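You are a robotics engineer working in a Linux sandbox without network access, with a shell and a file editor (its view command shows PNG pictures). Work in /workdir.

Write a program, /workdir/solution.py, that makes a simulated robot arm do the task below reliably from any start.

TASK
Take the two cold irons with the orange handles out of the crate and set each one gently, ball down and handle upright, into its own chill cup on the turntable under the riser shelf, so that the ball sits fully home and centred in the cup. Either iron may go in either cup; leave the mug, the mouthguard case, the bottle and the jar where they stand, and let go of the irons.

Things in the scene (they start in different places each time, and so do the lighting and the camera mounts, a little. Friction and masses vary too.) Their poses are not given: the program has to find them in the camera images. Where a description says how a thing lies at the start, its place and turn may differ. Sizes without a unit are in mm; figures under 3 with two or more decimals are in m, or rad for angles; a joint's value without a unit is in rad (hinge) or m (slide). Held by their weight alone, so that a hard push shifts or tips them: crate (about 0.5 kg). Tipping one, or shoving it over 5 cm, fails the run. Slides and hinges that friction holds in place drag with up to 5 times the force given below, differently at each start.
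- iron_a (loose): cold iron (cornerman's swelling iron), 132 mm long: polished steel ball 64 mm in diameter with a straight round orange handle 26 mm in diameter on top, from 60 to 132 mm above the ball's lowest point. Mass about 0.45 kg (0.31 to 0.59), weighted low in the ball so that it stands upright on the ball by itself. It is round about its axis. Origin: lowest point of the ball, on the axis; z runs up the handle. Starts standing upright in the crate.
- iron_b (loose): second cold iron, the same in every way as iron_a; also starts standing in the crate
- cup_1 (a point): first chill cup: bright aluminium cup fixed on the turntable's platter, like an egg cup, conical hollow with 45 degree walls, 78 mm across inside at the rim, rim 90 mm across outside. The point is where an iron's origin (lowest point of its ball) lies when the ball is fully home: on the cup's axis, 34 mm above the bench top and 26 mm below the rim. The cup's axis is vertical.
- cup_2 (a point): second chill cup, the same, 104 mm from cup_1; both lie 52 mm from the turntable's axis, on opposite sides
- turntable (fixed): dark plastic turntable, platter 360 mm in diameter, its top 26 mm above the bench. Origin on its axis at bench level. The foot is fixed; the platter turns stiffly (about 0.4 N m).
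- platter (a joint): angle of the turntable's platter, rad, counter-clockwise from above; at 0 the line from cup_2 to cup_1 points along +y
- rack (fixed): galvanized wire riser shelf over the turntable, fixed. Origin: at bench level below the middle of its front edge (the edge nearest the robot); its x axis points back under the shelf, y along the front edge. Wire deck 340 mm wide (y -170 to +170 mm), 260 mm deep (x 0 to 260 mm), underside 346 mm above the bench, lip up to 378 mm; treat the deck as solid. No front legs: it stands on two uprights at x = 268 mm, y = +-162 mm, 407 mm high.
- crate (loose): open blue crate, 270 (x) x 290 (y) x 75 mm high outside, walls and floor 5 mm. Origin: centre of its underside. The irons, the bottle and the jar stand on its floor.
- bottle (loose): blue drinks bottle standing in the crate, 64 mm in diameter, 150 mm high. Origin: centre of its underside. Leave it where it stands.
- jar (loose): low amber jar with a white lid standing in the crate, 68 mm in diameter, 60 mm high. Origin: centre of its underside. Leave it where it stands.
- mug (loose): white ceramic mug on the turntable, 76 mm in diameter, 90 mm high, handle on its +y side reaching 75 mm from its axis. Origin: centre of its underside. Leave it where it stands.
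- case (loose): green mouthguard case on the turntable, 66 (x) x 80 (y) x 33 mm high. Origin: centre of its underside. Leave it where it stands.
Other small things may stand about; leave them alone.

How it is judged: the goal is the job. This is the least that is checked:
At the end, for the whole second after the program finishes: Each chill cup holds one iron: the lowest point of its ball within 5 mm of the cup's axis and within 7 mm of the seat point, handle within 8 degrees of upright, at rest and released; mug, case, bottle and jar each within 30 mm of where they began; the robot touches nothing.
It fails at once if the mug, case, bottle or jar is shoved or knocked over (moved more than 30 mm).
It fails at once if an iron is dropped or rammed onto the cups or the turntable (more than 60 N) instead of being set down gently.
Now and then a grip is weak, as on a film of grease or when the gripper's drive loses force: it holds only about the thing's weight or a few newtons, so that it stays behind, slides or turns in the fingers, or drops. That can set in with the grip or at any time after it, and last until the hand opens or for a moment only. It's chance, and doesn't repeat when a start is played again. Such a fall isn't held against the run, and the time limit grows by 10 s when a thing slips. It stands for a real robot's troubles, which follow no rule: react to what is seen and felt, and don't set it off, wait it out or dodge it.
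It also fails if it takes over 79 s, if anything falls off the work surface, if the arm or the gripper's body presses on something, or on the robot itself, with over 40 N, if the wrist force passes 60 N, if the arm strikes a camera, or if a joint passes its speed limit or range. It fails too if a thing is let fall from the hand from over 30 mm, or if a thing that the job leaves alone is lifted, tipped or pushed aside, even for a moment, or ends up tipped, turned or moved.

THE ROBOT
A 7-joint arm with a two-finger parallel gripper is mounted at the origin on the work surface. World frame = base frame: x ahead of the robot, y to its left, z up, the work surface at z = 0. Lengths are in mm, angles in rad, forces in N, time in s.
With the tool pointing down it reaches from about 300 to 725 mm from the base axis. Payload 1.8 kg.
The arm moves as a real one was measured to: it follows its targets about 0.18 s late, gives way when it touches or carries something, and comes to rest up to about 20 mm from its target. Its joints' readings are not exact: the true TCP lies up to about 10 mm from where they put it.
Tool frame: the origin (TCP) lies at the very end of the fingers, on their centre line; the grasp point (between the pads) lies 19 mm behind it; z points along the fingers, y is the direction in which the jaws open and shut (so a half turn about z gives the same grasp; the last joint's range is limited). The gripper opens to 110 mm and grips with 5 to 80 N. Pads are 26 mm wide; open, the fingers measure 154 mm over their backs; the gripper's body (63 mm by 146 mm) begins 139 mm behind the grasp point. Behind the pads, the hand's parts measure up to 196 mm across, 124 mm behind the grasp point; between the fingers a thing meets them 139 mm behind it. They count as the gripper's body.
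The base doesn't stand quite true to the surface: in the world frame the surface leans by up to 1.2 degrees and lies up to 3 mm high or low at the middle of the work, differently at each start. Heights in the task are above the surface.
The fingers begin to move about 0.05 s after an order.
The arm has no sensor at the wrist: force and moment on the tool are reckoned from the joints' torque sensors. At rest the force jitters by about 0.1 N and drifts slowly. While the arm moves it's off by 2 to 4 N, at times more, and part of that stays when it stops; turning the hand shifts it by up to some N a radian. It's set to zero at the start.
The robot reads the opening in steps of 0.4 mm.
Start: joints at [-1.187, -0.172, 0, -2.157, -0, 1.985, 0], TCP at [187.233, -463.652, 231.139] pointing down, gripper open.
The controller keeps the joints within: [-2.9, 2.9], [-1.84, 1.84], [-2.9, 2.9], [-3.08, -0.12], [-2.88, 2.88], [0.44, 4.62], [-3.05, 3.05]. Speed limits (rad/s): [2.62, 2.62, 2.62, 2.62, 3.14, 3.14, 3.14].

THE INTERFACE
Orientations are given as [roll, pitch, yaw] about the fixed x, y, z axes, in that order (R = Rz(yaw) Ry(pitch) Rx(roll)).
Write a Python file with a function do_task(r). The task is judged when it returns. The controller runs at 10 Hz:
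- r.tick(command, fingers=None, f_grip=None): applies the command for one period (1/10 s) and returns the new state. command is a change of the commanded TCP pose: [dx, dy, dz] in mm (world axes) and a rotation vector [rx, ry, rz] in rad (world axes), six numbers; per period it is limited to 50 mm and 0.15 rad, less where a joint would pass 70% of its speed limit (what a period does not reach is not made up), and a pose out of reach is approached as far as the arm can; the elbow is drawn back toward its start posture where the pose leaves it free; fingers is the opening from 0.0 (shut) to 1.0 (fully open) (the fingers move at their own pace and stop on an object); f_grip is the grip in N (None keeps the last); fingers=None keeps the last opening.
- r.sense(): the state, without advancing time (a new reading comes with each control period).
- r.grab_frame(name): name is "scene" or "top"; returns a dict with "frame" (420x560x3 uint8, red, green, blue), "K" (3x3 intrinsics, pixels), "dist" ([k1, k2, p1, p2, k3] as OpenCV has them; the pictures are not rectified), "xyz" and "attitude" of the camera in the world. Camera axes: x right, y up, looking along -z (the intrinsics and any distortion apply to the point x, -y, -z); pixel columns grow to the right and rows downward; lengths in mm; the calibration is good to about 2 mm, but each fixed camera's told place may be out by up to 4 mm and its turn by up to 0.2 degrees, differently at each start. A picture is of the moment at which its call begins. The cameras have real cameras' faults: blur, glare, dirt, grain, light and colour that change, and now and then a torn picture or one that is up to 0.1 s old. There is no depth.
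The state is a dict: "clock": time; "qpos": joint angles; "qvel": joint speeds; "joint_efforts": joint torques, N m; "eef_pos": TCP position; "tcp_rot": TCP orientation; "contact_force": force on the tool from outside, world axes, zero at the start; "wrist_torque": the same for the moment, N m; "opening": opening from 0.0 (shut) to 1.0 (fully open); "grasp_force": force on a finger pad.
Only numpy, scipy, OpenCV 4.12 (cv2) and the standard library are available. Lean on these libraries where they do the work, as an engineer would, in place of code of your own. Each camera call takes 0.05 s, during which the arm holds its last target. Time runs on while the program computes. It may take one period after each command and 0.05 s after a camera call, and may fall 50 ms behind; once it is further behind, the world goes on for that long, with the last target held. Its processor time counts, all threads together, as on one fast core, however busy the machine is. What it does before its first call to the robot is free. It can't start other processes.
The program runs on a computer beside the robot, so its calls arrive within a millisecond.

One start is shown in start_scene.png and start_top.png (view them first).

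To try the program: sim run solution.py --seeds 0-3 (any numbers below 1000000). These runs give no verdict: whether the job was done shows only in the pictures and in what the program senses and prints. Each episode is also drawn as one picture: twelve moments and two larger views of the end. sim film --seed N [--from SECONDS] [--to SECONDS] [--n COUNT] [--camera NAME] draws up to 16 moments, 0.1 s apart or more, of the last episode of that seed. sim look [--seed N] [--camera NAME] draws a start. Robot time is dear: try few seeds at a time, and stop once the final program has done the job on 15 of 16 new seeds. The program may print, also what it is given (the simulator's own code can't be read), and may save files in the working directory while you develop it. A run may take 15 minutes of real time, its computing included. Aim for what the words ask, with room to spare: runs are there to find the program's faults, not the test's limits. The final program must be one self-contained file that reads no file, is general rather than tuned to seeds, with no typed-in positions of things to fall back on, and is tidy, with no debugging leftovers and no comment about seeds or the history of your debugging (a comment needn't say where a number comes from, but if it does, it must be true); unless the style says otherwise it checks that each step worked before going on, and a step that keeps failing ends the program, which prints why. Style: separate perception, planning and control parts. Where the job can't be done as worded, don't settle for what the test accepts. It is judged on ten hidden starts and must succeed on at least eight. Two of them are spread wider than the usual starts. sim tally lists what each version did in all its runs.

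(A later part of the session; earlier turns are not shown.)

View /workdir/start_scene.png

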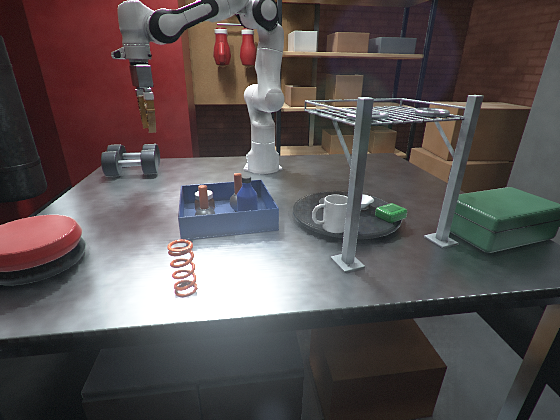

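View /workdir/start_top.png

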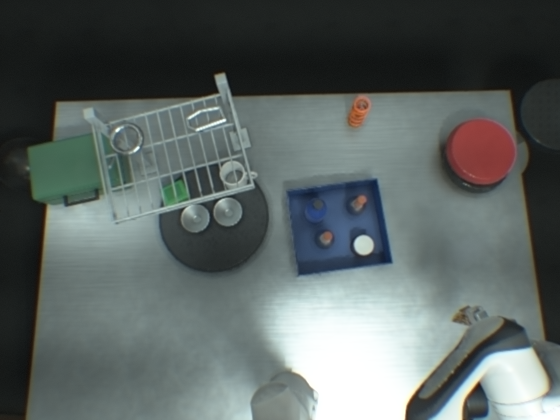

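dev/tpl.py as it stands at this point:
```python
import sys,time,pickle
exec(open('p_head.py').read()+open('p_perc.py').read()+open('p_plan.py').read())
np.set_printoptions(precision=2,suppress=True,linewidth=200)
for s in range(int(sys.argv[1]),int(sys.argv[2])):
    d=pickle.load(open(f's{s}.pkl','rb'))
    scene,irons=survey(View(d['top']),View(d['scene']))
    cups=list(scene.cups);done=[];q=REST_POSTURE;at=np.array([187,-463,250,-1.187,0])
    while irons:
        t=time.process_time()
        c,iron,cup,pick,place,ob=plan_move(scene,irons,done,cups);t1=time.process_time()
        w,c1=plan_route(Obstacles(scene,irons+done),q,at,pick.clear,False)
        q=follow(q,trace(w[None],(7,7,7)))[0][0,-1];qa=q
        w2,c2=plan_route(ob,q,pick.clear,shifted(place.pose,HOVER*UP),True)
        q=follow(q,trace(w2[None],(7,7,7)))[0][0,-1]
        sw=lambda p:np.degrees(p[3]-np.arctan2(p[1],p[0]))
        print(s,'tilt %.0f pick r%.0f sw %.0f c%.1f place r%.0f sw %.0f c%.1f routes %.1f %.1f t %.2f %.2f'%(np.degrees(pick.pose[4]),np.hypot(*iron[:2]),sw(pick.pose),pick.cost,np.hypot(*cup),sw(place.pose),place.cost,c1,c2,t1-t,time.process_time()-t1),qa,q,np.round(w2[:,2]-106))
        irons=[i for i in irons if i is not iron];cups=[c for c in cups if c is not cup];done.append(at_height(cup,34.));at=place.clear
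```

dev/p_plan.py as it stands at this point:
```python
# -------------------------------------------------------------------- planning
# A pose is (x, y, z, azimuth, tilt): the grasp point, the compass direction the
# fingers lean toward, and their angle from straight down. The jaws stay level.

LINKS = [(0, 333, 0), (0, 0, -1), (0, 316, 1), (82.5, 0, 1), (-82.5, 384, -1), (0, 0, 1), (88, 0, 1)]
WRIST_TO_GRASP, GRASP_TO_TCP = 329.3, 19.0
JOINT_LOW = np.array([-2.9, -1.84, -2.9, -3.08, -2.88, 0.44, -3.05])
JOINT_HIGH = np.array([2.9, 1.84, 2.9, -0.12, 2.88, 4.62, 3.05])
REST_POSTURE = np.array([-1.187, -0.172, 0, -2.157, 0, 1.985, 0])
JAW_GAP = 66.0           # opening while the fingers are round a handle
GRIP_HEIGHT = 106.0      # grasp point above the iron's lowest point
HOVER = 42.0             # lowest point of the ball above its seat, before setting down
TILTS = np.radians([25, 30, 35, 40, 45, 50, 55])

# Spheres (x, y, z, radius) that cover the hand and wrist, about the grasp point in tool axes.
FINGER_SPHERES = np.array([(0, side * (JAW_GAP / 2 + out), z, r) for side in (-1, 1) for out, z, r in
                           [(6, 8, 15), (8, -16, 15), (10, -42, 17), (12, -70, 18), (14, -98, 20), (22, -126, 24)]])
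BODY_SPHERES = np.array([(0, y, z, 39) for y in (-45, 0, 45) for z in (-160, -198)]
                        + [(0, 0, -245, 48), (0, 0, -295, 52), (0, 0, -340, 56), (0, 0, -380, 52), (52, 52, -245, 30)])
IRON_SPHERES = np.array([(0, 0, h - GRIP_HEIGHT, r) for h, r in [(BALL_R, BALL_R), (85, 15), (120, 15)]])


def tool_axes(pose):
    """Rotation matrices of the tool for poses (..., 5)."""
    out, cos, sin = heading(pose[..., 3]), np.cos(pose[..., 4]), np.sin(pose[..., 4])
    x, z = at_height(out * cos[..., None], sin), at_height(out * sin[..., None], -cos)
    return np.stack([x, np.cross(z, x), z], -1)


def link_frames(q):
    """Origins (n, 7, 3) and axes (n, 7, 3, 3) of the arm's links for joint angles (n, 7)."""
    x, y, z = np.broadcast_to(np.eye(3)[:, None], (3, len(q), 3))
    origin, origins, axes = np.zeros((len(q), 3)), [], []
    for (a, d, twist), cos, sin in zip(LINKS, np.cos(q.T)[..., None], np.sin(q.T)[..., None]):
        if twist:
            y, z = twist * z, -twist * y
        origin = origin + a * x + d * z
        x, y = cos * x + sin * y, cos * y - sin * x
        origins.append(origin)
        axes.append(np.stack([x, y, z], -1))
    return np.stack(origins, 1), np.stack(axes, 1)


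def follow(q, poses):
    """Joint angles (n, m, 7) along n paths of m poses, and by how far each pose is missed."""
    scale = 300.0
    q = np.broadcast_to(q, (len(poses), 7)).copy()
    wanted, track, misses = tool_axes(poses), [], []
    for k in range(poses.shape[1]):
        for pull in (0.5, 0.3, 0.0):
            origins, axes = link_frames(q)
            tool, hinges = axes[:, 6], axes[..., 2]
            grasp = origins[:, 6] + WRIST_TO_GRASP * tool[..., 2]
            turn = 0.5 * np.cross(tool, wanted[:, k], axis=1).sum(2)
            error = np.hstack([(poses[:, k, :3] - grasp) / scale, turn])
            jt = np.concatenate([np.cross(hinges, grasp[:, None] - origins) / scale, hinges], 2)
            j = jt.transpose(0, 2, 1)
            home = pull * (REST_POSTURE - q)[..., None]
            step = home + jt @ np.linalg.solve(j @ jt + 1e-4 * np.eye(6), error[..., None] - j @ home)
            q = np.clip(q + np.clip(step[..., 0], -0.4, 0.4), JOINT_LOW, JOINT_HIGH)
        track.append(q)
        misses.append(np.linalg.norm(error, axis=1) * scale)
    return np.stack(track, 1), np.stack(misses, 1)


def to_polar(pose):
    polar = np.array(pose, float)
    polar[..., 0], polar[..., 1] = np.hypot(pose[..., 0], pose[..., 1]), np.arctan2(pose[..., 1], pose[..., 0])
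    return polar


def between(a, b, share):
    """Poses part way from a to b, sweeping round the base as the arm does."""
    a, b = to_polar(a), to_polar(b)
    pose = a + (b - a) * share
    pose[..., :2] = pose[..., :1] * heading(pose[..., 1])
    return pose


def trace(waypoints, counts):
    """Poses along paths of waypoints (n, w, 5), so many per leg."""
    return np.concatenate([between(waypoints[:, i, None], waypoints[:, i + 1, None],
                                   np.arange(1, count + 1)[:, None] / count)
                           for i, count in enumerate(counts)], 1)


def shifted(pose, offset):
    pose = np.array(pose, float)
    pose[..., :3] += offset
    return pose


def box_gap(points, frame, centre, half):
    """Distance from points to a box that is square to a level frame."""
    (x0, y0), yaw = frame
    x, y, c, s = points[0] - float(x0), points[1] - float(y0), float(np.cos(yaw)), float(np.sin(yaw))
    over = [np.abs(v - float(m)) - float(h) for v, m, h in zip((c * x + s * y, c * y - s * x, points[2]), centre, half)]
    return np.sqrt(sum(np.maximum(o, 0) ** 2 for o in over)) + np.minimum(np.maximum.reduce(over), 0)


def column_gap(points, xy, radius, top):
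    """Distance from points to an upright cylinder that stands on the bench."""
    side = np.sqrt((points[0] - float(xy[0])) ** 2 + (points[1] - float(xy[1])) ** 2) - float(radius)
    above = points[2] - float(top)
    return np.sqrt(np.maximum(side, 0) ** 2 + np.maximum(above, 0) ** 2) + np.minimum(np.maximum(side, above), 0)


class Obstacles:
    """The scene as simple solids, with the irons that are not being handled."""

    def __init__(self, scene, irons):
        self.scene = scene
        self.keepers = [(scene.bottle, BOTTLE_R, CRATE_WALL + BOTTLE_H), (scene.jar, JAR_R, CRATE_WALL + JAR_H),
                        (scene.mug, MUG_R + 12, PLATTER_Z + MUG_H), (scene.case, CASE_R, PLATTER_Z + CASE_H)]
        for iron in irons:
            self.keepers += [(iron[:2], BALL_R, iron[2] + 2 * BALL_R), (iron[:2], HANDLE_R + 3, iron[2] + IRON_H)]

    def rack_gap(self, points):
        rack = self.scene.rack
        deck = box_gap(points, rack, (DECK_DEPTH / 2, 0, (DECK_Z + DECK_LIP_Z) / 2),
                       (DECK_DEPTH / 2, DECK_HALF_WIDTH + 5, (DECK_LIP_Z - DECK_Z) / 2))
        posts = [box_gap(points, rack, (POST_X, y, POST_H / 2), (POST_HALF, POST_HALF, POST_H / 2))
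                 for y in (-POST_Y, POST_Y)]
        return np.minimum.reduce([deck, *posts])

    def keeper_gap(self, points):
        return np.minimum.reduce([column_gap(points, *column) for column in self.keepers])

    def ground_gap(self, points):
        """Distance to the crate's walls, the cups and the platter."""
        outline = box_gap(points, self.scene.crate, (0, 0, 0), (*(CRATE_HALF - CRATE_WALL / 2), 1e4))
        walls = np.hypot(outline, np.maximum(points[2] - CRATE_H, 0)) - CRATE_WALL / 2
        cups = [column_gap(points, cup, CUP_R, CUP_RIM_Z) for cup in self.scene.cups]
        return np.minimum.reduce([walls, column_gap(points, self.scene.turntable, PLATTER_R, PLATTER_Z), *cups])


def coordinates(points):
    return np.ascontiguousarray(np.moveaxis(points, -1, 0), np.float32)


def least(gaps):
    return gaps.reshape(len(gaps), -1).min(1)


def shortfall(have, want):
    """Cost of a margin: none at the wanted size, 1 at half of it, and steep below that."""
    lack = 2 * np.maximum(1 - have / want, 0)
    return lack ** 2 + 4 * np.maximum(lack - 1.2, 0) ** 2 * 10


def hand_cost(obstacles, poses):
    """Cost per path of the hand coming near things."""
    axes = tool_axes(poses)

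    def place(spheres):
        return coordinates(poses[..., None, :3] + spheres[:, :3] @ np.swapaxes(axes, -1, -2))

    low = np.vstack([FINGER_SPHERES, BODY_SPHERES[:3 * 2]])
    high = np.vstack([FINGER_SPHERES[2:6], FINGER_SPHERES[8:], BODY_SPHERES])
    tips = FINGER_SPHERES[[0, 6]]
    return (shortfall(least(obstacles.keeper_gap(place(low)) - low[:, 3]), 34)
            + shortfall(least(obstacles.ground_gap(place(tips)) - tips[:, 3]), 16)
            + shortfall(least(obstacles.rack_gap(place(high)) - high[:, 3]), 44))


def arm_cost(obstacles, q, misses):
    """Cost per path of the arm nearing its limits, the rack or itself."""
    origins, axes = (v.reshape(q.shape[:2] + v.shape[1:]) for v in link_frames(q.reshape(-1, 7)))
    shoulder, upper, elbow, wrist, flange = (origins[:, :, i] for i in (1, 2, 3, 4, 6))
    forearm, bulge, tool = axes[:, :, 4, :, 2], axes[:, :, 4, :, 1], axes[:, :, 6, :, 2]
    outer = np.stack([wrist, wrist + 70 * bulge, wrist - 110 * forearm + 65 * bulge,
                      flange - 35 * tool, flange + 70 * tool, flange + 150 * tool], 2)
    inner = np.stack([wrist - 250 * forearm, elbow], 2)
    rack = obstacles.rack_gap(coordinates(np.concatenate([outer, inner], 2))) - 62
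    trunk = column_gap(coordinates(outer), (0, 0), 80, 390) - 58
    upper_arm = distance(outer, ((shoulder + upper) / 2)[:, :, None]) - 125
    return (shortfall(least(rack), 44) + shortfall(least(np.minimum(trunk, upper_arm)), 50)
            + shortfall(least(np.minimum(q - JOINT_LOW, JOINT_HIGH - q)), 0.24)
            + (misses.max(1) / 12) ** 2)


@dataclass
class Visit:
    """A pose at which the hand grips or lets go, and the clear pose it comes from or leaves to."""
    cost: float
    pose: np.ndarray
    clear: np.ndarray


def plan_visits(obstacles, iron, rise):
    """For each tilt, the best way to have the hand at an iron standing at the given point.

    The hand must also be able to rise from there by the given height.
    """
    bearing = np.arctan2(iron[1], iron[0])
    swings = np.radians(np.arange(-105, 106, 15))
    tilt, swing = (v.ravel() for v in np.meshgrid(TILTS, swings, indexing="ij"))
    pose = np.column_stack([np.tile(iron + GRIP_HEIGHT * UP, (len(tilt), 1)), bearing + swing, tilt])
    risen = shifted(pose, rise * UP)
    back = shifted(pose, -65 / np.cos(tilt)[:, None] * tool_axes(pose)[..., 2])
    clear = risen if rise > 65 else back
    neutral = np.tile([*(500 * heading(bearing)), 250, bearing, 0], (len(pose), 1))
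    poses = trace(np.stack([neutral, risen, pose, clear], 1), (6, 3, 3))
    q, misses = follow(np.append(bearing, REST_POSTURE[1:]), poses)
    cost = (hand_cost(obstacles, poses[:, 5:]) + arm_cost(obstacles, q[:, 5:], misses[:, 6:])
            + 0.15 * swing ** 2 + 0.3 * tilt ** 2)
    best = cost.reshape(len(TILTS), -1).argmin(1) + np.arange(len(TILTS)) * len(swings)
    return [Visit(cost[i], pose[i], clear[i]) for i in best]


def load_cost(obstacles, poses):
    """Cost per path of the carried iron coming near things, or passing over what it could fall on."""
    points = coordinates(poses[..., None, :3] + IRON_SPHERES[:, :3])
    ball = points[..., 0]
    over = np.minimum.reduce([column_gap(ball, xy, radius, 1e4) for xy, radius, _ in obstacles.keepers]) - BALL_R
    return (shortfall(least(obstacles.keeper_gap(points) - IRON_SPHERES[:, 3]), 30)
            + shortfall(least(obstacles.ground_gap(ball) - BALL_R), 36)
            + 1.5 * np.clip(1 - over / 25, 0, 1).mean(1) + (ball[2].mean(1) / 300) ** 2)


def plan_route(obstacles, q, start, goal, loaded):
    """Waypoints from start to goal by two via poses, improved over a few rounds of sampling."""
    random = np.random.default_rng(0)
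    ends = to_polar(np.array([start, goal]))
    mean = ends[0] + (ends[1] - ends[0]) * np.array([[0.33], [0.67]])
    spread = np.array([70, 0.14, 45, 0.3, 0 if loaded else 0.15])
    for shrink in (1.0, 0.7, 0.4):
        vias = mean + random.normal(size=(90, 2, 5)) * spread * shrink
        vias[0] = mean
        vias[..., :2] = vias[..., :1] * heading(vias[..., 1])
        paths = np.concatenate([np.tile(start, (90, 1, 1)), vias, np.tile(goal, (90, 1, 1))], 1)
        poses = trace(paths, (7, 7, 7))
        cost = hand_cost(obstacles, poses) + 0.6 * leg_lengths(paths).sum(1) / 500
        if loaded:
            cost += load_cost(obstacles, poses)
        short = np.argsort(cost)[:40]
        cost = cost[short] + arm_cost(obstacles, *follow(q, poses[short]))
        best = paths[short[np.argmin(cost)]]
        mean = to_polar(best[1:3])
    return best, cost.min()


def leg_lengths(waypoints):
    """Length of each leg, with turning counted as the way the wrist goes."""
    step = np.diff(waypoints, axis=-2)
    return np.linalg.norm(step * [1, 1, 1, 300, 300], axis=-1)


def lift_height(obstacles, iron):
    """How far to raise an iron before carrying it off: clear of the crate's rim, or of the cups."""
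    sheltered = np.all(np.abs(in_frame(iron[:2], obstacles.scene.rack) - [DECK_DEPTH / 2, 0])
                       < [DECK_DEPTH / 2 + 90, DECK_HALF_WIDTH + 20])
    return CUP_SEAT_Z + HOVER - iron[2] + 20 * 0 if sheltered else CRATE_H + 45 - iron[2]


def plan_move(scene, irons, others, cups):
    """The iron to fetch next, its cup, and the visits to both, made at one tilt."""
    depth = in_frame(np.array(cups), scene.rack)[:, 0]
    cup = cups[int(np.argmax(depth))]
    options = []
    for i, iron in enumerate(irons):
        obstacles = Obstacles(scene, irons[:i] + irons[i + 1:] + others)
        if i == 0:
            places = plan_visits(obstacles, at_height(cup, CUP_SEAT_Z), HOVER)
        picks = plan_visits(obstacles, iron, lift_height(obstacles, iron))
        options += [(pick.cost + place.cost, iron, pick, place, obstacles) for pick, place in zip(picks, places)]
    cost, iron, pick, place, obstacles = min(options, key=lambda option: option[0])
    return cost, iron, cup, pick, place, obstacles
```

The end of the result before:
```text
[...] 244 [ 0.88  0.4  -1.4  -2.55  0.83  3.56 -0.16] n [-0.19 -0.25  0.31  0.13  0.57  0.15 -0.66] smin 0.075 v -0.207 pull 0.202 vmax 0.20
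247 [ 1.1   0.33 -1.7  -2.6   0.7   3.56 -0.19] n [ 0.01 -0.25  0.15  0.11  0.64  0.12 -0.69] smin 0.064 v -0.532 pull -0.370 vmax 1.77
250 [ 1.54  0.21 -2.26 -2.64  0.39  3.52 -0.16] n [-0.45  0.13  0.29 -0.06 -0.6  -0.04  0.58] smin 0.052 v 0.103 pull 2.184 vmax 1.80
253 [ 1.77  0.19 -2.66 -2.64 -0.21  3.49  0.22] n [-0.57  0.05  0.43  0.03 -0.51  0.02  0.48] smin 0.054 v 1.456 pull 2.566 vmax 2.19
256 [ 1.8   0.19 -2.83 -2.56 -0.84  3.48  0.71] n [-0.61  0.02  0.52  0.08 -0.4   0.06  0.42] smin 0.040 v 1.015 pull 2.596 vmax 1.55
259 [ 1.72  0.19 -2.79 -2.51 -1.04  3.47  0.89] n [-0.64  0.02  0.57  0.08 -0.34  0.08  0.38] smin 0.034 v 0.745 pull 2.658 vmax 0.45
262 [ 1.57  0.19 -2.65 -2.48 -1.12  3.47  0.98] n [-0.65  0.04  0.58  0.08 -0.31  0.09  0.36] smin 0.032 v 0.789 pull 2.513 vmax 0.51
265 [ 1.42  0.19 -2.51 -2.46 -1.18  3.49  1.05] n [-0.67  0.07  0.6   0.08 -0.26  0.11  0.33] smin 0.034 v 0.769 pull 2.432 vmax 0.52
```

```bash
cd /workdir/dev; cat > an.py <<'E'
import pickle
exec(open('p_head.py').read()+open('p_plan.py').read())
np.set_printoptions(precision=2,suppress=True,linewidth=200)
log=pickle.load(open('exp.pkl','rb'))
P=np.array([l[0] for l in log]);Q=np.array([l[1]['qpos'] for l in log])
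def jac(q):
    o,a=link_frames(q[None]);o,a=o[0],a[0];p=o[6]+348.3*a[6][:,2]
    return np.hstack([np.cross(a[...,2],p-o)/1000,a[...,2]]).T,p,a[6]
A=[];b=[];I=[]
for i in range(8,len(Q)-1):
    if np.abs(P[i]-P[i-6]).max()>1e-6: continue
    J,_,_=jac(Q[i]);u,sv,vt=np.linalg.svd(J);n=vt[-1];n=n*np.sign(n[2])
    A.append(n*(REST_POSTURE-Q[i]));b.append(n@(Q[i+1]-Q[i-1])/.2);I.append(i)
A=np.array(A);b=np.array(b)
for cols in ([0,1,2,3,4,5,6],[2,4],[1,2,3,4,5]):
    w=np.linalg.lstsq(A[:,cols],b,rcond=None)[0];print(w,np.std(A[:,cols]@w-b))
    if len(cols)==2: print(np.c_[I,b,A[:,cols]@w][::3].T)
E
python3 an.py
```

```text
[ 0.14  0.6   0.64 13.1   1.73  1.06  0.14] 0.025307835433663734
[0.61 0.58] 0.10508562453844637
[[ 19.    22.    25.    43.    46.    74.    77.    95.    98.   101.   134.   137.   167.   170.   188.   191.   194.   216.   219.   237.   240.   261.   264.  ]
 [ -0.     0.     0.     0.32   0.3   -0.29  -0.27  -0.07  -0.07  -0.07  -0.02  -0.02   0.23   0.23   0.27   0.28   0.26  -0.31  -0.27  -0.01  -0.02   0.8    0.77]
 [  0.02   0.02   0.02   0.37   0.34  -0.33  -0.3   -0.25  -0.24  -0.23  -0.03  -0.03   0.2    0.18   0.12   0.11   0.09  -0.09  -0.07  -0.    -0.01   0.75   0.73]]
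[0.47 0.71 4.84 0.86 1.07] 0.05284697198751095
```

```bash
cd /workdir/dev; cat > an.py <<'E'
import pickle
exec(open('p_head.py').read()+open('p_plan.py').read())
np.set_printoptions(precision=2,suppress=True,linewidth=200)
log=pickle.load(open('exp.pkl','rb'))
Q=np.array([l[1]['qpos'] for l in log])
def jac(q):
    o,a=link_frames(q);p=o[:,6]+348.3*a[:,6,:,2]
    return np.concatenate([np.cross(a[...,2],p[:,None]-o)/1000,a[...,2]],2).transpose(0,2,1),p,a[:,6]
_,PP,RR=jac(Q)
st=np.arange(0,len(Q)-25,4)
def sim(w,q0=REST_POSTURE):
    q=Q[st].copy();E=[]
    for k in range(1,25):
        for it in range(2):
            J,p,R=jac(q);e=np.hstack([(PP[st+k]-p)/1000,0.5*np.cross(R,RR[st+k],axis=1).sum(2)])[...,None]
            h=(0.1*w*(q0-q))[...,None]*(it==0);Jt=J.transpose(0,2,1)
            q=q+(h+Jt@np.linalg.solve(J@Jt+1e-6*np.eye(6),e-J@h))[...,0]
        E.append(q-Q[st+k])
    return np.array(E)
for w0 in (np.ones(7)*.5,np.array([.14,.6,.64,5,1.5,1,.14])):
    print(np.abs(sim(w0)[-1]).max(1))
    f=optimize.least_squares(lambda w:sim(w).ravel(),w0,loss='soft_l1',f_scale=.03);print(f.x,f.cost,np.abs(sim(f.x)[-1]).max(1))
for w in ([0,1,1,1,1,1,0],[0,0,1,0,1,0,0],[0,0,1,0,0,0,0]):
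    w=np.array(w);f=optimize.least_squares(lambda k:sim(w*k).ravel(),[.7],loss='soft_l1',f_scale=.03);print(w,f.x,f.cost)
E
python3 an.py
```

```text
[0.03 0.02 0.03 0.01 0.   0.01 0.03 0.09 0.19 0.31 0.33 0.25 0.19 0.11 0.03 0.04 0.1  0.11 0.1  0.09 0.08 0.09 0.12 0.14 0.16 0.17 0.17 0.17 0.16 0.15 0.17 0.22 0.19 0.1  0.06 0.01 0.08 0.16 0.22
 0.22 0.22 0.22 0.24 0.25 0.32 0.44 0.41 0.38 0.35 0.33 0.31 0.17 0.42 0.58 0.7  0.77 1.12 2.03 2.11 0.12 0.24]
[ 0.05  0.47  0.83 18.42  2.15  1.55  0.12] 2.4235899679612505 [0.01 0.02 0.   0.   0.01 0.   0.01 0.05 0.13 0.25 0.27 0.21 0.18 0.14 0.07 0.01 0.03 0.04 0.04 0.02 0.   0.   0.02 0.03 0.03 0.03 0.03 0.05 0.07 0.08 0.06 0.03 0.08 0.06 0.1  0.12 0.12 0.09 0.06
 0.03 0.02 0.02 0.   0.01 0.04 0.05 0.03 0.01 0.   0.02 0.04 0.15 0.02 0.01 0.02 0.04 0.05 0.03 0.14 0.09 0.07]
[0.02 0.01 0.02 0.09 0.16 0.18 0.19 0.15 0.05 0.11 0.21 0.23 0.25 0.24 0.2  0.16 0.12 0.13 0.14 0.15 0.15 0.14 0.11 0.07 0.03 0.   0.03 0.04 0.05 0.05 0.08 0.15 0.19 0.16 0.18 0.18 0.17 0.13 0.09
 0.05 0.04 0.03 0.01 0.01 0.06 0.15 0.2  0.21 0.21 0.21 0.19 0.07 0.19 0.2  0.07 0.09 0.12 0.03 0.11 0.14 0.2 ]
[ 0.25  0.32  0.66 13.19  1.71  1.8   0.06] 2.0305693253560264 [0.   0.   0.01 0.02 0.   0.01 0.02 0.06 0.15 0.27 0.29 0.22 0.19 0.14 0.06 0.   0.05 0.05 0.03 0.01 0.02 0.03 0.05 0.05 0.04 0.03 0.02 0.03 0.04 0.05 0.03 0.05 0.09 0.07 0.1  0.1  0.09 0.05 0.02
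 0.   0.   0.   0.   0.01 0.02 0.   0.01 0.04 0.05 0.06 0.06 0.02 0.05 0.03 0.04 0.09 0.02 0.01 0.06 0.02 0.06]
[0 1 1 1 1 1 0] [0.57] 3.271676939122268
[0 0 1 0 1 0 0] [0.61] 8.880540519391914
[0 0 1 0 0 0 0] [0.77] 17.801609281183353
```

```bash
cd /workdir/dev; python3 - <<'E'
s=open('p_plan.py').read()
a=s.index("def follow(");b=s.index("def to_polar")
s=s[:a]+'''def jacobian(q):
    """Jacobians (n, 6, 7) at the grasp point, in m and rad, with that point and the tool's axes."""
    origins, axes = link_frames(q)
    tool, hinges = axes[:, 6], axes[..., 2]
    grasp = origins[:, 6] + WRIST_TO_GRASP * tool[..., 2]
    columns = np.concatenate([np.cross(hinges, grasp[:, None] - origins) / 1000, hinges], 2)
    return columns.transpose(0, 2, 1), grasp, tool


def follow(q, poses, period=0.2):
    """Predicts the arm on n paths of m poses, one period apart.

    Returns joint angles (n, m, 7), by how far each pose is missed, and how far
    from a singularity the arm is there.
    """
    q = np.broadcast_to(q, (len(poses), 7)).copy()
    wanted, track, misses, agility = tool_axes(poses), [], [], []
    for k in range(poses.shape[1]):
        for pull in (period, 0.0, 0.0):
            j, grasp, tool = jacobian(q)
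            jt = j.transpose(0, 2, 1)
            error = np.hstack([(poses[:, k, :3] - grasp) / 1000, 0.5 * np.cross(tool, wanted[:, k], axis=1).sum(2)])
            home = (pull * POSTURE_PULL * (REST_POSTURE - q))[..., None]
            inverse = np.linalg.inv(j @ jt + 1e-5 * np.eye(6))
            step = home + jt @ (inverse @ (error[..., None] - j @ home))
            q = np.clip(q + np.clip(step[..., 0], -0.4, 0.4), JOINT_LOW, JOINT_HIGH)
        track.append(q)
        misses.append(np.linalg.norm(error * [1000, 1000, 1000, 300, 300, 300], axis=1))
        agility.append(np.linalg.norm(inverse, axis=(1, 2)) ** -0.5)
    return np.stack(track, 1), np.stack(misses, 1), np.stack(agility, 1)


'''+s[b:]
s=s.replace("JAW_GAP =","POSTURE_PULL = np.array([0.2, 0.4, 0.7, 13.0, 1.7, 1.6, 0.1])   # 1/s, fitted to the controller's elbow drift\nJAW_GAP =",1)
s=s.replace("def arm_cost(obstacles, q, misses):","def arm_cost(obstacles, q, misses, agility):").replace("nearing its limits, the rack","nearing its limits, a singularity, the rack")
s=s.replace("+ (misses.max(1) / 12) ** 2)","+ 1.5 * shortfall(agility.min(1), 0.13) + (misses.max(1) / 12) ** 2)")
s=s.replace("high[:, 3]), 44))","high[:, 3]), 38))").replace("shortfall(least(rack), 44)","shortfall(least(rack), 38)")
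a=s.index("def plan_visits");b=s.index("def load_cost")
s=s[:a]+'''def plan_visits(obstacles, iron, rise):
    """Ways to have the hand at an iron standing at a point, and to lift it: one per tilt and swing."""
    bearing = np.arctan2(iron[1], iron[0])
    tilt, swing = (v.ravel() for v in np.meshgrid(TILTS, SWINGS, indexing="ij"))
    pose = np.column_stack([np.tile(iron + GRIP_HEIGHT * UP, (len(tilt), 1)), bearing + swing, tilt])
    risen = shifted(pose, rise * UP)
    back = shifted(pose, -62 / np.cos(tilt)[:, None] * tool_axes(pose)[..., 2])
    clear = risen if rise > 62 else back
    neutral = np.tile([*(500 * heading(bearing)), 250, bearing, 0], (len(pose), 1))
    swung = neutral + np.outer(swing, [0, 0, 0, 1, 0])
    poses = trace(np.stack([neutral, swung, risen, pose, clear], 1), (3, 8, 4, 3))
    motion = follow(np.append(bearing, REST_POSTURE[1:]), poses, 0.3)
    cost = (hand_cost(obstacles, poses[:, 10:]) + arm_cost(obstacles, *(v[:, 10:] for v in motion))
            + 0.1 * swing ** 2 + 0.5 * tilt ** 2)
    return [Visit(*visit) for visit in zip(cost, pose, risen, clear, swing)]


'''+s[b:]
s=s.replace('''    pose: np.ndarray
    clear: np.ndarray
''','''    pose: np.ndarray
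    risen: np.ndarray      # straight above, with the iron in hand
    clear: np.ndarray      # where the open fingers are free of the handle
    swing: float           # azimuth, measured from the direction away from the base
''').replace('"""A pose at which the hand grips or lets go, and the clear pose it comes from or leaves to."""','"""A pose at which the hand grips or lets go, with the poses before and after."""')
s=s.replace("TILTS = np.radians([25, 30, 35, 40, 45, 50, 55])","TILTS = np.radians([20, 25, 30, 35, 40, 45, 50, 55])\nSWINGS = np.radians(np.arange(-96, 97, 12))")
s=s.replace('''            + shortfall(least(obstacles.ground_gap(ball) - BALL_R), 36)''','''            + shortfall(least(obstacles.ground_gap(ball) - BALL_R + slack), 36)''')
s=s.replace('''    ball = points[..., 0]
''','''    ball = points[..., 0]
    from_ends = np.minimum(*(distance(poses[..., :3], poses[:, end, None, :3]) for end in (0, -1)))
    slack = np.maximum(20 - 0.15 * from_ends, 0)
''')
s=s.replace('''        cost = cost[short] + arm_cost(obstacles, *follow(q, poses[short]))
        best = paths[short[np.argmin(cost)]]
        mean = to_polar(best[1:3])
    return best, cost.min()
''','''        motion = follow(q, poses[short])
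        cost = cost[short] + arm_cost(obstacles, *motion)
        best = np.argmin(cost)
        mean = to_polar(paths[short[best], 1:3])
    return Route(cost[best], paths[short[best]], motion[0][best, -1])
''').replace('''def plan_route(''','''@dataclass
class Route:
    cost: float
    waypoints: np.ndarray
    end_posture: np.ndarray


def plan_route(''')
a=s.index("def lift_height")
s=s[:a]+'''def lift_height(scene, iron):
    """How far to raise an iron before carrying it off: well over the crate's rim, less under the shelf."""
    from_deck = np.abs(in_frame(iron[:2], scene.rack) - [DECK_DEPTH / 2, 0]) - [DECK_DEPTH / 2, DECK_HALF_WIDTH]
    in_crate = np.all(np.abs(in_frame(iron[:2], scene.crate)) < CRATE_HALF)
    sheltered = np.all(from_deck < [90, 30]) and not in_crate
    return (CUP_SEAT_Z + HOVER if sheltered else CRATE_H + 45) - iron[2]


@dataclass
class Move:
    """One iron's way into a cup."""
    cost: float
    iron: np.ndarray
    cup: np.ndarray
    pick: Visit
    place: Visit
    fetch: Route = None
    carry: Route = None


def plan_move(scene, irons, seated, cups, q, start):
    """The next iron to move, into the free cup that lies deepest under the shelf."""
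    cup = max(cups, key=lambda c: in_frame(c, scene.rack)[0])
    places = plan_visits(Obstacles(scene, seated), at_height(cup, CUP_SEAT_Z), HOVER)
    places = [places[i:i + len(SWINGS)] for i in range(0, len(places), len(SWINGS))]
    moves = []
    for iron in irons:
        rest = Obstacles(scene, [other for other in irons if other is not iron] + seated)
        for i, pick in enumerate(plan_visits(rest, iron, lift_height(scene, iron))):
            for place in places[i // len(SWINGS)]:
                crossing = 3.0 * (pick.swing * place.swing < 0) * pick.pose[4] ** 2
                cost = pick.cost + place.cost + 0.3 * (pick.swing - place.swing) ** 2 + crossing
                moves.append((Move(cost, iron, cup, pick, place), rest))
    moves.sort(key=lambda entry: entry[0].cost)

    tried, everything = [], Obstacles(scene, irons + seated)
    for move, rest in moves:
        if any(move.iron is t.iron and abs(move.pick.swing - t.pick.swing) + abs(move.place.swing - t.place.swing)
               + 4 * abs(move.pick.pose[4] - t.pick.pose[4]) < 0.8 for t in tried):
            continue
        move.fetch = plan_route(everything, q, start, move.pick.clear, loaded=False)
        move.carry = plan_route(rest, move.fetch.end_posture, move.pick.risen, move.place.risen, loaded=True)
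        DBG.append((round(move.pick.cost,1),round(move.place.cost,1),round(move.fetch.cost,1),round(move.carry.cost,1)))
        move.cost += move.fetch.cost + move.carry.cost
        tried.append(move)
        if move.cost < GOOD_COST or len(tried) == 6:
            break
    return min(tried, key=lambda m: m.cost)


'''
s=s.replace("SWINGS = np","GOOD_COST = 4.5          # a move this cheap ends the search\nSWINGS = np")
open('p_plan.py','w').write(s)
E
cat > tpl.py <<'E'
import sys,time,pickle
exec(open('p_head.py').read()+open('p_perc.py').read()+open('p_plan.py').read())
np.set_printoptions(precision=1,suppress=True,linewidth=200)
for s in range(int(sys.argv[1]),int(sys.argv[2])):
    d=pickle.load(open(f's{s}.pkl','rb'))
    scene,irons=survey(View(d['top']),View(d['scene']))
    cups=list(scene.cups);done=[];q=REST_POSTURE;at=np.array([187,-463,250,-1.187,0])
    while irons:
        t=time.process_time();DBG=[]
        m=plan_move(scene,irons,done,cups,q,at);t1=time.process_time()
        ag=[follow(qq,trace(r.waypoints[None],(7,7,7)))[2].min() for qq,r in ((q,m.fetch),(m.fetch.end_posture,m.carry))]
        q=m.carry.end_posture
        print(s,'tilt %.0f pick r%.0f sw %.0f c%.1f place r%.0f d%.0f sw %.0f c%.1f routes %.1f %.1f ag %.2f %.2f t %.2f n%d'%(np.degrees(m.pick.pose[4]),np.hypot(*m.iron[:2]),np.degrees(m.pick.swing),m.pick.cost,np.hypot(*m.cup),in_frame(m.cup,scene.rack)[0],np.degrees(m.place.swing),m.place.cost,m.fetch.cost,m.carry.cost,*ag,t1-t,len(DBG)),m.fetch.end_posture,q,np.round(m.carry.waypoints[1:3,2]-106))
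        irons=[i for i in irons if i is not m.iron];cups=[c for c in cups if c is not m.cup];done.append(at_height(m.cup,34.));at=m.place.clear
E
OMP_NUM_THREADS=1 python3 tpl.py 0 24
```

```text
0 tilt 55 pick r489 sw -72 c0.6 place r687 d52 sw -60 c0.7 routes 0.8 4.2 ag 0.15 0.15 t 1.10 n6 [-1.1 -0.8  1.4 -2.4 -0.2  2.2  1.7] [-1.3 -1.   1.8 -2.   0.   2.5  1.4] [115. 120.]
0 tilt 25 pick r606 sw 24 c0.1 place r660 d-22 sw -24 c0.1 routes 0.7 1.1 ag 0.13 0.12 t 0.25 n1 [ 0.2 -0.1 -0.4 -2.3  0.3  2.6 -0.7] [ 0.   0.1  0.6 -2.2 -0.5  2.6  0.9] [108. 146.]
1 tilt 55 pick r611 sw 48 c0.5 place r680 d56 sw 60 c1.2 routes 1.3 7.1 ag 0.14 0.13 t 1.11 n6 [ 0.  -0.  -0.1 -2.3  1.3  2.3 -2.1] [-0.7  0.3 -0.1 -2.   1.2  2.1 -2.1] [129. 155.]
1 tilt 25 pick r651 sw 24 c0.1 place r665 d-20 sw 36 c0.2 routes 0.8 1.2 ag 0.14 0.15 t 0.25 n1 [-0.2  0.   0.6 -2.2  0.3  2.5 -0.7] [-0.5  0.1 -0.1 -2.1  0.5  2.5 -1.1] [129. 140.]
2 tilt 50 pick r501 sw -48 c0.9 place r622 d34 sw -48 c0.5 routes 0.8 1.2 ag 0.13 0.13 t 0.28 n1 [-1.  -0.7  1.1 -2.7 -0.4  2.7  1.5] [-1.2 -0.7  1.6 -2.4 -0.3  2.8  1.5] [133. 120.]
2 tilt 35 pick r605 sw 36 c0.2 place r658 d14 sw -36 c0.5 routes 0.8 1.6 ag 0.12 0.10 t 1.06 n6 [ 0.2 -0.2 -0.6 -2.4  0.7  2.6 -1.3] [-1.3 -0.5  1.7 -2.3  0.2  2.8  0.7] [149. 156.]
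3 tilt 55 pick r581 sw 36 c0.5 place r675 d58 sw 36 c0.8 routes 1.3 2.0 ag 0.13 0.14 t 1.09 n6 [ 0.2 -0.2 -0.1 -2.6  1.5  2.5 -2.1] [-0.5  0.1  0.  -2.3  1.6  2.5 -2.2] [104. 109.]
3 tilt 30 pick r679 sw 24 c0.2 place r648 d-4 sw 24 c0.3 routes 0.7 1.1 ag 0.15 0.15 t 0.24 n1 [-0.   0.1  0.4 -2.2  0.5  2.6 -0.8] [-0.5  0.  -0.  -2.3  0.6  2.7 -1. ] [136. 104.]
4 tilt 50 pick r519 sw 48 c0.5 place r663 d19 sw 24 c0.5 routes 0.8 0.9 ag 0.14 0.12 t 0.45 n2 [-0.4 -0.3 -0.4 -2.6  1.1  2.4 -2. ] [-0.2  0.1  0.3 -2.3  1.7  2.8 -2. ] [127. 109.]
4 tilt 40 pick r635 sw -48 c0.3 place r700 d17 sw -36 c0.3 routes 1.1 2.4 ag 0.12 0.10 t 0.25 n1 [-0.9  0.   0.6 -2.2 -0.9  2.4  1.7] [ 0.   0.2  0.4 -2.1 -1.1  2.6  1.6] [248.  78.]
5 tilt 55 pick r591 sw 0 c2.3 place r646 d55 sw 12 c1.9 routes 2.1 21.3 ag 0.08 0.06 t 1.10 n6 [ 0.1 -0.1  0.1 -2.9 -0.   3.7  0. ] [-0.7  0.2 -0.1 -2.6 -0.7  3.8  0.3] [159.  84.]
5 tilt 25 pick r566 sw 24 c0.1 place r542 d-13 sw 36 c0.5 routes 2.7 1.8 ag 0.07 0.15 t 1.06 n6 [-0.3 -0.3  0.4 -2.4  0.5  2.5 -0.9] [-0.4 -0.2 -0.3 -2.5  0.4  2.6 -1.1] [124. 142.]
6 tilt 55 pick r522 sw 48 c0.5 place r537 d58 sw 24 c2.3 routes 0.8 1.6 ag 0.14 0.12 t 1.07 n6 [-0.4 -0.3 -0.4 -2.6  1.2  2.3 -2.1] [ 0.1 -0.3  0.3 -2.7  1.9  2.6 -2.3] [212. 145.]
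6 tilt 25 pick r579 sw 12 c0.5 place r471 d-10 sw 12 c0.9 routes 1.0 2.0 ag 0.12 0.15 t 0.24 n1 [-0.6 -0.2  0.4 -2.4  0.4  2.6 -0.5] [-0.  -0.5  0.4 -2.8  0.7  2.6 -0.7] [114. 119.]
7 tilt 45 pick r602 sw 36 c0.9 place r563 d27 sw 36 c0.4 routes 1.3 1.6 ag 0.13 0.12 t 0.27 n1 [ 0.5 -0.2 -0.2 -2.4  1.1  2.6 -1.7] [-0.3 -0.2 -0.1 -2.6  1.3  2.6 -1.9] [209. 103.]
7 tilt 55 pick r678 sw 0 c1.1 place r621 d21 sw 36 c0.5 routes 1.3 5.9 ag 0.09 0.12 t 1.05 n6 [-1.2 -0.9  1.5 -2.4  2.2  2.6 -1.5] [-0.8 -0.   0.1 -2.4  1.6  2.5 -2.2] [243.  92.]
8 tilt 45 pick r524 sw -48 c0.9 place r562 d27 sw -48 c0.8 routes 1.0 2.2 ag 0.12 0.08 t 1.08 n6 [-1.1 -0.7  1.1 -2.6 -0.3  2.7  1.3] [-0.5 -0.2  1.  -2.5 -1.   2.5  1.9] [120.  99.]
8 tilt 35 pick r650 sw -36 c1.2 place r597 d21 sw -36 c1.3 routes 0.9 3.4 ag 0.11 0.09 t 1.03 n6 [-0.5 -0.   0.2 -2.2 -0.8  2.6  1.3] [-0.2 -0.1  0.8 -2.4 -0.8  2.7  1.4] [227. 164.]
9 tilt 40 pick r505 sw 84 c1.0 place r564 d27 sw 36 c0.5 routes 1.5 1.6 ag 0.16 0.12 t 1.06 n6 [ 0.2 -0.  -0.1 -2.2  0.7  1.8 -2.1] [-0.5 -0.2 -0.  -2.5  1.1  2.6 -1.7] [176.  98.]
9 tilt 50 pick r603 sw 96 c0.7 place r607 d9 sw 48 c0.6 routes 1.2 3.1 ag 0.14 0.16 t 0.99 n6 [-0.2  0.5  0.4 -1.6  0.6  1.6 -2.1] [-0.8  0.  -0.  -2.3  1.3  2.3 -2.1] [196.  59.]
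10 tilt 55 pick r466 sw 48 c0.5 place r680 d55 sw 0 c1.4 routes 1.1 9.3 ag 0.13 0.08 t 1.11 n6 [ 0.  -0.5 -0.4 -2.8  1.1  2.3 -2.1] [-2.1 -0.9  1.6 -2.4  2.3  2.5 -1.5] [102. 112.]
10 tilt 25 pick r474 sw 36 c0.1 place r577 d-19 sw 36 c0.2 routes 0.9 1.0 ag 0.12 0.17 t 0.23 n1 [-0.3 -0.6  0.5 -2.6  0.8  2.3 -1.3] [-0.6 -0.1  0.  -2.4  0.5  2.6 -1.1] [150.  90.]
11 tilt 55 pick r677 sw 24 c0.5 place r536 d40 sw 24 c3.3 routes 0.9 2.7 ag 0.13 0.12 t 1.07 n6 [-0.4  0.  -0.  -2.3  1.7  2.7 -2.1] [-0.  -0.3  0.3 -2.7  1.9  2.6 -2.3] [207. 135.]
11 tilt 55 pick r684 sw 96 c3.0 place r554 d14 sw -36 c2.3 routes 1.5 7.6 ag 0.08 0.06 t 1.05 n6 [-0.8  0.9  0.6 -1.1  0.4  1.5 -1.9] [-0.9 -0.5  2.  -2.4  1.9  3.6 -0.7] [ 71. 133.]
12 tilt 50 pick r624 sw -36 c0.6 place r646 d64 sw 36 c0.8 routes 1.3 6.0 ag 0.12 0.12 t 1.08 n6 [-0.8 -0.8  1.5 -2.5  0.3  3.   0.8] [ 1.  -0.7 -1.6 -2.5  0.2  3.1 -1.2] [212. 191.]
12 tilt 30 pick r650 sw 12 c2.3 place r547 d2 sw 48 c0.9 routes 2.4 2.2 ag 0.09 0.13 t 1.05 n6 [-0.3 -0.1  0.5 -2.3  0.4  2.7 -0.5] [-0.5 -0.2 -0.1 -2.5  0.7  2.5 -1.5] [76. 68.]
13 tilt 55 pick r582 sw -96 c1.5 place r674 d61 sw 0 c2.4 routes 1.0 16.8 ag 0.14 0.10 t 1.06 n6 [-1.5 -1.   1.8 -1.7  0.   1.8  1.8] [-2.4 -0.5  1.9 -2.5 -0.6  3.9  0.8] [124.  80.]
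13 tilt 25 pick r518 sw 48 c0.2 place r570 d-13 sw 24 c0.6 routes 3.4 2.5 ag 0.06 0.14 t 1.04 n6 [ 0.1  0.2  0.1 -1.8 -2.7  4.1  1.8] [-0.3  0.2 -0.2 -1.9 -2.7  3.9  2.2] [226. 123.]
14 tilt 45 pick r522 sw 36 c0.4 place r638 d27 sw 36 c0.3 routes 1.3 1.8 ag 0.14 0.13 t 0.28 n1 [ 0.3 -0.4  0.  -2.7  1.2  2.5 -1.7] [-0.4  0.  -0.1 -2.3  1.3  2.6 -1.9] [209. 103.]
14 tilt 35 pick r540 sw 36 c0.3 place r558 d15 sw 36 c0.5 routes 1.0 1.3 ag 0.14 0.15 t 0.25 n1 [-0.1 -0.3  0.3 -2.6  0.9  2.5 -1.5] [-0.4 -0.2 -0.  -2.5  0.9  2.6 -1.5] [201.  86.]
15 tilt 55 pick r593 sw 36 c0.5 place r703 d53 sw 24 c0.5 routes 0.8 1.2 ag 0.13 0.13 t 0.29 n1 [-0.4 -0.2 -0.3 -2.5  1.5  2.5 -2.1] [-0.1  0.2  0.3 -2.2  1.9  2.8 -2.2] [126. 128.]
15 tilt 30 pick r599 sw 36 c0.2 place r629 d-11 sw 24 c0.2 routes 0.4 0.8 ag 0.14 0.14 t 0.24 n1 [-0.5 -0.1  0.1 -2.3  0.6  2.5 -1.2] [ 0.  -0.   0.3 -2.4  0.6  2.7 -1. ] [ 87. 104.]
16 tilt 55 pick r666 sw -72 c1.6 place r711 d46 sw 0 c0.7 routes 1.0 1.5 ag 0.14 0.12 t 1.11 n6 [-1.7 -0.9  1.8 -1.9 -0.1  2.2  1.6] [-2.7 -0.7  1.9 -2.4 -0.8  3.9  1.1] [ 94. 108.]
16 tilt 55 pick r650 sw -36 c0.5 place r623 d2 sw -24 c0.7 routes 1.1 0.9 ag 0.10 0.12 t 0.70 n4 [-1.2 -0.8  1.5 -2.5 -0.1  3.1  1.1] [-1.9 -0.8  1.5 -2.7 -0.3  3.5  1.2] [123.  97.]
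17 tilt 55 pick r457 sw 48 c0.6 place r626 d67 sw 12 c1.4 routes 0.7 4.2 ag 0.13 0.09 t 1.10 n6 [-0.7 -0.5 -0.5 -2.8  1.   2.3 -2. ] [-0.1 -0.1  0.6 -2.4  2.4  2.9 -2.5] [126. 164.]
17 tilt 40 pick r554 sw 48 c0.3 place r536 d-13 sw 36 c0.4 routes 0.9 1.3 ag 0.11 0.15 t 0.24 n1 [-0.7 -0.2 -0.1 -2.5  0.9  2.4 -1.7] [-0.1 -0.3  0.3 -2.6  1.2  2.6 -1.8] [131.  94.]
18 tilt 50 pick r550 sw -36 c1.7 place r687 d48 sw -36 c0.4 routes 0.8 1.1 ag 0.12 0.11 t 0.26 n1 [-1.1 -0.7  1.2 -2.7 -0.2  3.   1.1] [-1.2 -0.7  1.7 -2.3 -0.4  3.   1.3] [109. 101.]
18 tilt 35 pick r639 sw 24 c1.4 place r609 d12 sw -36 c0.5 routes 1.2 1.9 ag 0.11 0.10 t 1.02 n6 [ 0.2 -0.1 -0.5 -2.4  0.6  2.8 -1. ] [-1.  -0.5  1.5 -2.4  0.1  2.8  0.7] [123. 113.]
19 tilt 55 pick r542 sw 36 c0.5 place r590 d56 sw 24 c1.9 routes 2.8 8.2 ag 0.08 0.07 t 1.03 n6 [-0.1 -0.3  0.1 -2.7  1.5  2.4 -2.1] [-1.  -0.1  0.3 -2.6  2.   2.7 -2.3] [159.  92.]
19 tilt 30 pick r616 sw 24 c0.5 place r491 d-8 sw 36 c0.2 routes 1.7 1.6 ag 0.11 0.15 t 0.23 n1 [-0.5 -0.1  0.5 -2.4  0.6  2.6 -1. ] [-0.6 -0.4 -0.  -2.7  0.7  2.6 -1.3] [162. 124.]
20 tilt 40 pick r537 sw 48 c1.2 place r541 d22 sw 36 c0.6 routes 1.3 1.3 ag 0.16 0.13 t 0.59 n3 [ 0.2 -0.3 -0.1 -2.5  0.9  2.4 -1.7] [-0.5 -0.2 -0.1 -2.6  1.1  2.6 -1.7] [131. 106.]
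20 tilt 40 pick r641 sw 36 c0.3 place r577 d20 sw 36 c0.3 routes 0.8 1.6 ag 0.13 0.12 t 0.23 n1 [-0.  -0.   0.3 -2.3  1.   2.6 -1.5] [-0.6 -0.1 -0.1 -2.5  1.1  2.6 -1.7] [182. 173.]
21 tilt 40 pick r700 sw 24 c0.9 place r526 d35 sw -36 c2.5 routes 0.8 5.3 ag 0.13 0.09 t 1.07 n6 [-0.6  0.1  0.2 -2.2  0.9  2.8 -1.2] [-0.7 -0.9  1.4 -2.7  0.9  2.8  0.3] [233. 151.]
21 tilt 30 pick r606 sw 72 c1.4 place r550 d1 sw -36 c1.0 routes 0.9 4.6 ag 0.14 0.13 t 0.98 n6 [-0.2  0.1 -0.4 -2.   0.6  2.  -1.8] [-0.6 -0.8  1.4 -2.5  0.8  2.6  0.2] [181. 191.]
22 tilt 40 pick r502 sw 36 c0.4 place r545 d21 sw 36 c0.3 routes 1.2 2.5 ag 0.15 0.13 t 0.27 n1 [ 0.1 -0.5  0.  -2.7  1.   2.5 -1.6] [-0.6 -0.2 -0.1 -2.6  1.1  2.7 -1.7] [198. 124.]
22 tilt 35 pick r595 sw -36 c0.4 place r485 d9 sw 36 c0.6 routes 0.9 2.7 ag 0.12 0.11 t 1.03 n6 [-1.1 -0.6  1.3 -2.4  0.3  2.7  0.6] [-0.  -0.5 -0.6 -2.8  0.4  2.8 -1.2] [113. 207.]
23 tilt 45 pick r636 sw -36 c0.7 place r660 d29 sw -36 c0.3 routes 0.8 1.2 ag 0.13 0.11 t 0.27 n1 [-0.6 -0.1  0.6 -2.3 -1.1  2.6  1.7] [-0.1  0.1  0.8 -2.3 -1.3  2.5  1.9] [138. 112.]
23 tilt 55 pick r713 sw -12 c1.8 place r620 d25 sw -36 c0.9 routes 1.5 1.4 ag 0.09 0.09 t 1.00 n6 [-0.2  0.1  0.1 -2.2 -2.1  3.   2.2] [ 0.1 -0.   0.5 -2.4 -1.6  2.5  2.2] [120.  99.]
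```

```bash
cd /workdir/dev; cat > tpl.py <<'E'
import sys,time,pickle
exec(open('p_head.py').read()+open('p_perc.py').read()+open('p_plan.py').read())
np.set_printoptions(precision=1,suppress=True,linewidth=250)
_sf=shortfall
def margins(ob,q,route,loaded):
    global shortfall
    L=[]
    def sf(h,w): L.append(float(h[0]));return _sf(h,w)
    shortfall=sf
    p=trace(route.waypoints[None],(14,14,14));hand_cost(ob,p);mo=follow(q,p,.1);arm_cost(ob,*mo)
    if loaded: load_cost(ob,p)
    shortfall=_sf
    return ' '.join(n+('%4.0f'%v if n not in('lim','ag') else '%.2f'%v) for n,v in zip(['keep','gnd','deck','arm','self','lim','ag','ikeep','ignd'],L))+' miss%3.0f'%mo[1].max()
for s in eval(sys.argv[1]):
    d=pickle.load(open(f's{s}.pkl','rb'))
    scene,irons=survey(View(d['top']),View(d['scene']))
    cups=list(scene.cups);done=[];q=REST_POSTURE;at=np.array([187,-463,250,-1.187,0])
    while irons:
        t=time.process_time();DBG=[]
        m=plan_move(scene,irons,done,cups,q,at);t1=time.process_time()
        rest=[i for i in irons if i is not m.iron]
        print('%2d'%s,'T%.0f r%.0f s%3.0f c%.1f > r%.0f d%3.0f s%3.0f c%.1f | %.1f %.1f t%.1f'%(np.degrees(m.pick.pose[4]),np.hypot(*m.iron[:2]),np.degrees(m.pick.swing),m.pick.cost,np.hypot(*m.cup),in_frame(m.cup,scene.rack)[0],np.degrees(m.place.swing),m.place.cost,m.fetch.cost,m.carry.cost,t1-t),'|',margins(Obstacles(scene,rest+done),m.fetch.end_posture,m.carry,True),np.round(m.carry.waypoints[1:-1,2]-GRIP_HEIGHT))
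        if m.fetch.cost>2: print('      fetch',margins(Obstacles(scene,irons+done),q,m.fetch,False))
        q=m.carry.end_posture
        irons=rest;cups=[c for c in cups if c is not m.cup];done.append(at_height(m.cup,34.));at=m.place.clear
E
OMP_NUM_THREADS=1 python3 tpl.py 0,1,5,7,10,11,12,13,17,19,21
```

```text
 0 T55 r489 s-72 c0.6 > r687 d 52 s-60 c0.7 | 0.8 4.2 t1.0 | keep  59 gnd 102 deck  38 arm  31 self 197 lim0.67 ag0.15 ikeep   9 ignd  36 miss  0 [115. 120.]
 0 T25 r606 s 24 c0.1 > r660 d-22 s-24 c0.1 | 0.7 1.1 t0.2 | keep  40 gnd 100 deck  43 arm  34 self 126 lim0.27 ag0.12 ikeep  33 ignd  36 miss  0 [108. 146.]
 1 T55 r611 s 48 c0.5 > r680 d 56 s 60 c1.2 | 1.3 7.1 t1.0 | keep  53 gnd 102 deck  40 arm  36 self 182 lim0.42 ag0.13 ikeep   7 ignd  36 miss  0 [129. 155.]
 1 T25 r651 s 24 c0.1 > r665 d-20 s 36 c0.2 | 0.8 1.2 t0.2 | keep  43 gnd 100 deck  41 arm  33 self 193 lim0.49 ag0.14 ikeep  29 ignd  36 miss  0 [129. 140.]
 5 T55 r591 s  0 c2.3 > r646 d 55 s 12 c1.9 | 2.1 21.3 t1.0 | keep  52 gnd 101 deck  22 arm  31 self  51 lim0.20 ag0.06 ikeep   3 ignd  31 miss  0 [159.  84.]
      fetch keep  67 gnd 133 deck  36 arm  68 self 101 lim0.21 ag0.08 miss  0
 5 T25 r566 s 24 c0.1 > r542 d-13 s 36 c0.5 | 2.7 1.8 t1.0 | keep  49 gnd 100 deck  35 arm  26 self 102 lim0.18 ag0.15 ikeep  26 ignd  36 miss  0 [124. 142.]
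      fetch keep  41 gnd  96 deck  41 arm  32 self  61 lim0.15 ag0.07 miss  1
 7 T45 r602 s 36 c0.9 > r563 d 27 s 36 c0.4 | 1.3 1.6 t0.3 | keep  59 gnd 101 deck  38 arm  44 self 108 lim0.20 ag0.12 ikeep  21 ignd  36 miss  0 [209. 103.]
 7 T55 r678 s  0 c1.1 > r621 d 21 s 36 c0.5 | 1.3 5.9 t1.0 | keep  36 gnd 102 deck  14 arm  35 self  92 lim0.13 ag0.13 ikeep  10 ignd  33 miss  0 [243.  92.]
10 T55 r466 s 48 c0.5 > r680 d 55 s  0 c1.4 | 1.1 9.3 t1.1 | keep  56 gnd 102 deck  33 arm  27 self 102 lim0.29 ag0.08 ikeep   7 ignd  34 miss  0 [102. 112.]
10 T25 r474 s 36 c0.1 > r577 d-19 s 36 c0.2 | 0.9 1.0 t0.2 | keep  47 gnd 100 deck  48 arm  33 self 181 lim0.43 ag0.17 ikeep  41 ignd  35 miss  0 [150.  90.]
11 T55 r677 s 24 c0.5 > r536 d 40 s 24 c3.3 | 0.9 2.7 t1.1 | keep  96 gnd 102 deck  22 arm  30 self 127 lim0.25 ag0.12 ikeep  31 ignd  36 miss  0 [207. 135.]
11 T55 r684 s 96 c3.0 > r554 d 14 s-36 c2.3 | 1.5 7.6 t1.1 | keep  23 gnd  97 deck  39 arm  17 self  46 lim0.18 ag0.06 ikeep  13 ignd  21 miss  0 [ 71. 133.]
12 T50 r624 s-36 c0.6 > r646 d 64 s 36 c0.8 | 1.3 6.0 t1.1 | keep  72 gnd 102 deck  17 arm  20 self  78 lim0.11 ag0.12 ikeep  16 ignd  36 miss  0 [212. 191.]
12 T30 r650 s 12 c2.3 > r547 d  2 s 48 c0.9 | 2.4 2.2 t1.1 | keep  37 gnd  95 deck  26 arm  23 self 107 lim0.19 ag0.13 ikeep  28 ignd  25 miss  0 [76. 68.]
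      fetch keep  45 gnd 126 deck  31 arm  35 self  90 lim0.14 ag0.09 miss  0
13 T55 r582 s-96 c1.5 > r674 d 61 s  0 c2.4 | 1.0 16.8 t1.1 | keep  56 gnd 102 deck  25 arm  20 self  94 lim0.25 ag0.10 ikeep   4 ignd  27 miss  0 [124.  80.]
13 T25 r518 s 48 c0.2 > r570 d-13 s 24 c0.6 | 3.4 2.5 t1.0 | keep  56 gnd 100 deck  33 arm  26 self 202 lim0.17 ag0.14 ikeep  26 ignd  36 miss  0 [226. 123.]
      fetch keep  63 gnd 127 deck  34 arm  46 self  53 lim0.19 ag0.06 miss 20
17 T55 r457 s 48 c0.6 > r626 d 67 s 12 c1.4 | 0.7 4.2 t1.1 | keep  55 gnd 102 deck  37 arm  29 self 128 lim0.26 ag0.09 ikeep  11 ignd  36 miss  0 [126. 164.]
17 T40 r554 s 48 c0.3 > r536 d-13 s 36 c0.4 | 0.9 1.3 t0.2 | keep  74 gnd 101 deck  32 arm  39 self 165 lim0.38 ag0.15 ikeep  41 ignd  34 miss  0 [131.  94.]
19 T55 r542 s 36 c0.5 > r590 d 56 s 24 c1.9 | 2.8 8.2 t1.1 | keep  51 gnd 102 deck  31 arm  33 self  78 lim0.16 ag0.06 ikeep   8 ignd  32 miss  0 [159.  92.]
      fetch keep  55 gnd  99 deck  35 arm  32 self  87 lim0.18 ag0.08 miss  0
19 T30 r616 s 24 c0.5 > r491 d -8 s 36 c0.2 | 1.7 1.6 t0.2 | keep  42 gnd 100 deck  36 arm  36 self 102 lim0.18 ag0.15 ikeep  41 ignd  36 miss  0 [162. 124.]
21 T40 r700 s 24 c0.9 > r526 d 35 s-36 c2.5 | 0.8 5.3 t1.1 | keep  59 gnd 101 deck  30 arm  21 self  84 lim0.13 ag0.09 ikeep  16 ignd  36 miss  0 [233. 151.]
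21 T30 r606 s 72 c1.4 > r550 d  1 s-36 c1.0 | 0.9 4.6 t1.1 | keep  35 gnd 100 deck  16 arm  27 self  86 lim0.09 ag0.13 ikeep  27 ignd  36 miss  0 [181. 191.]
```

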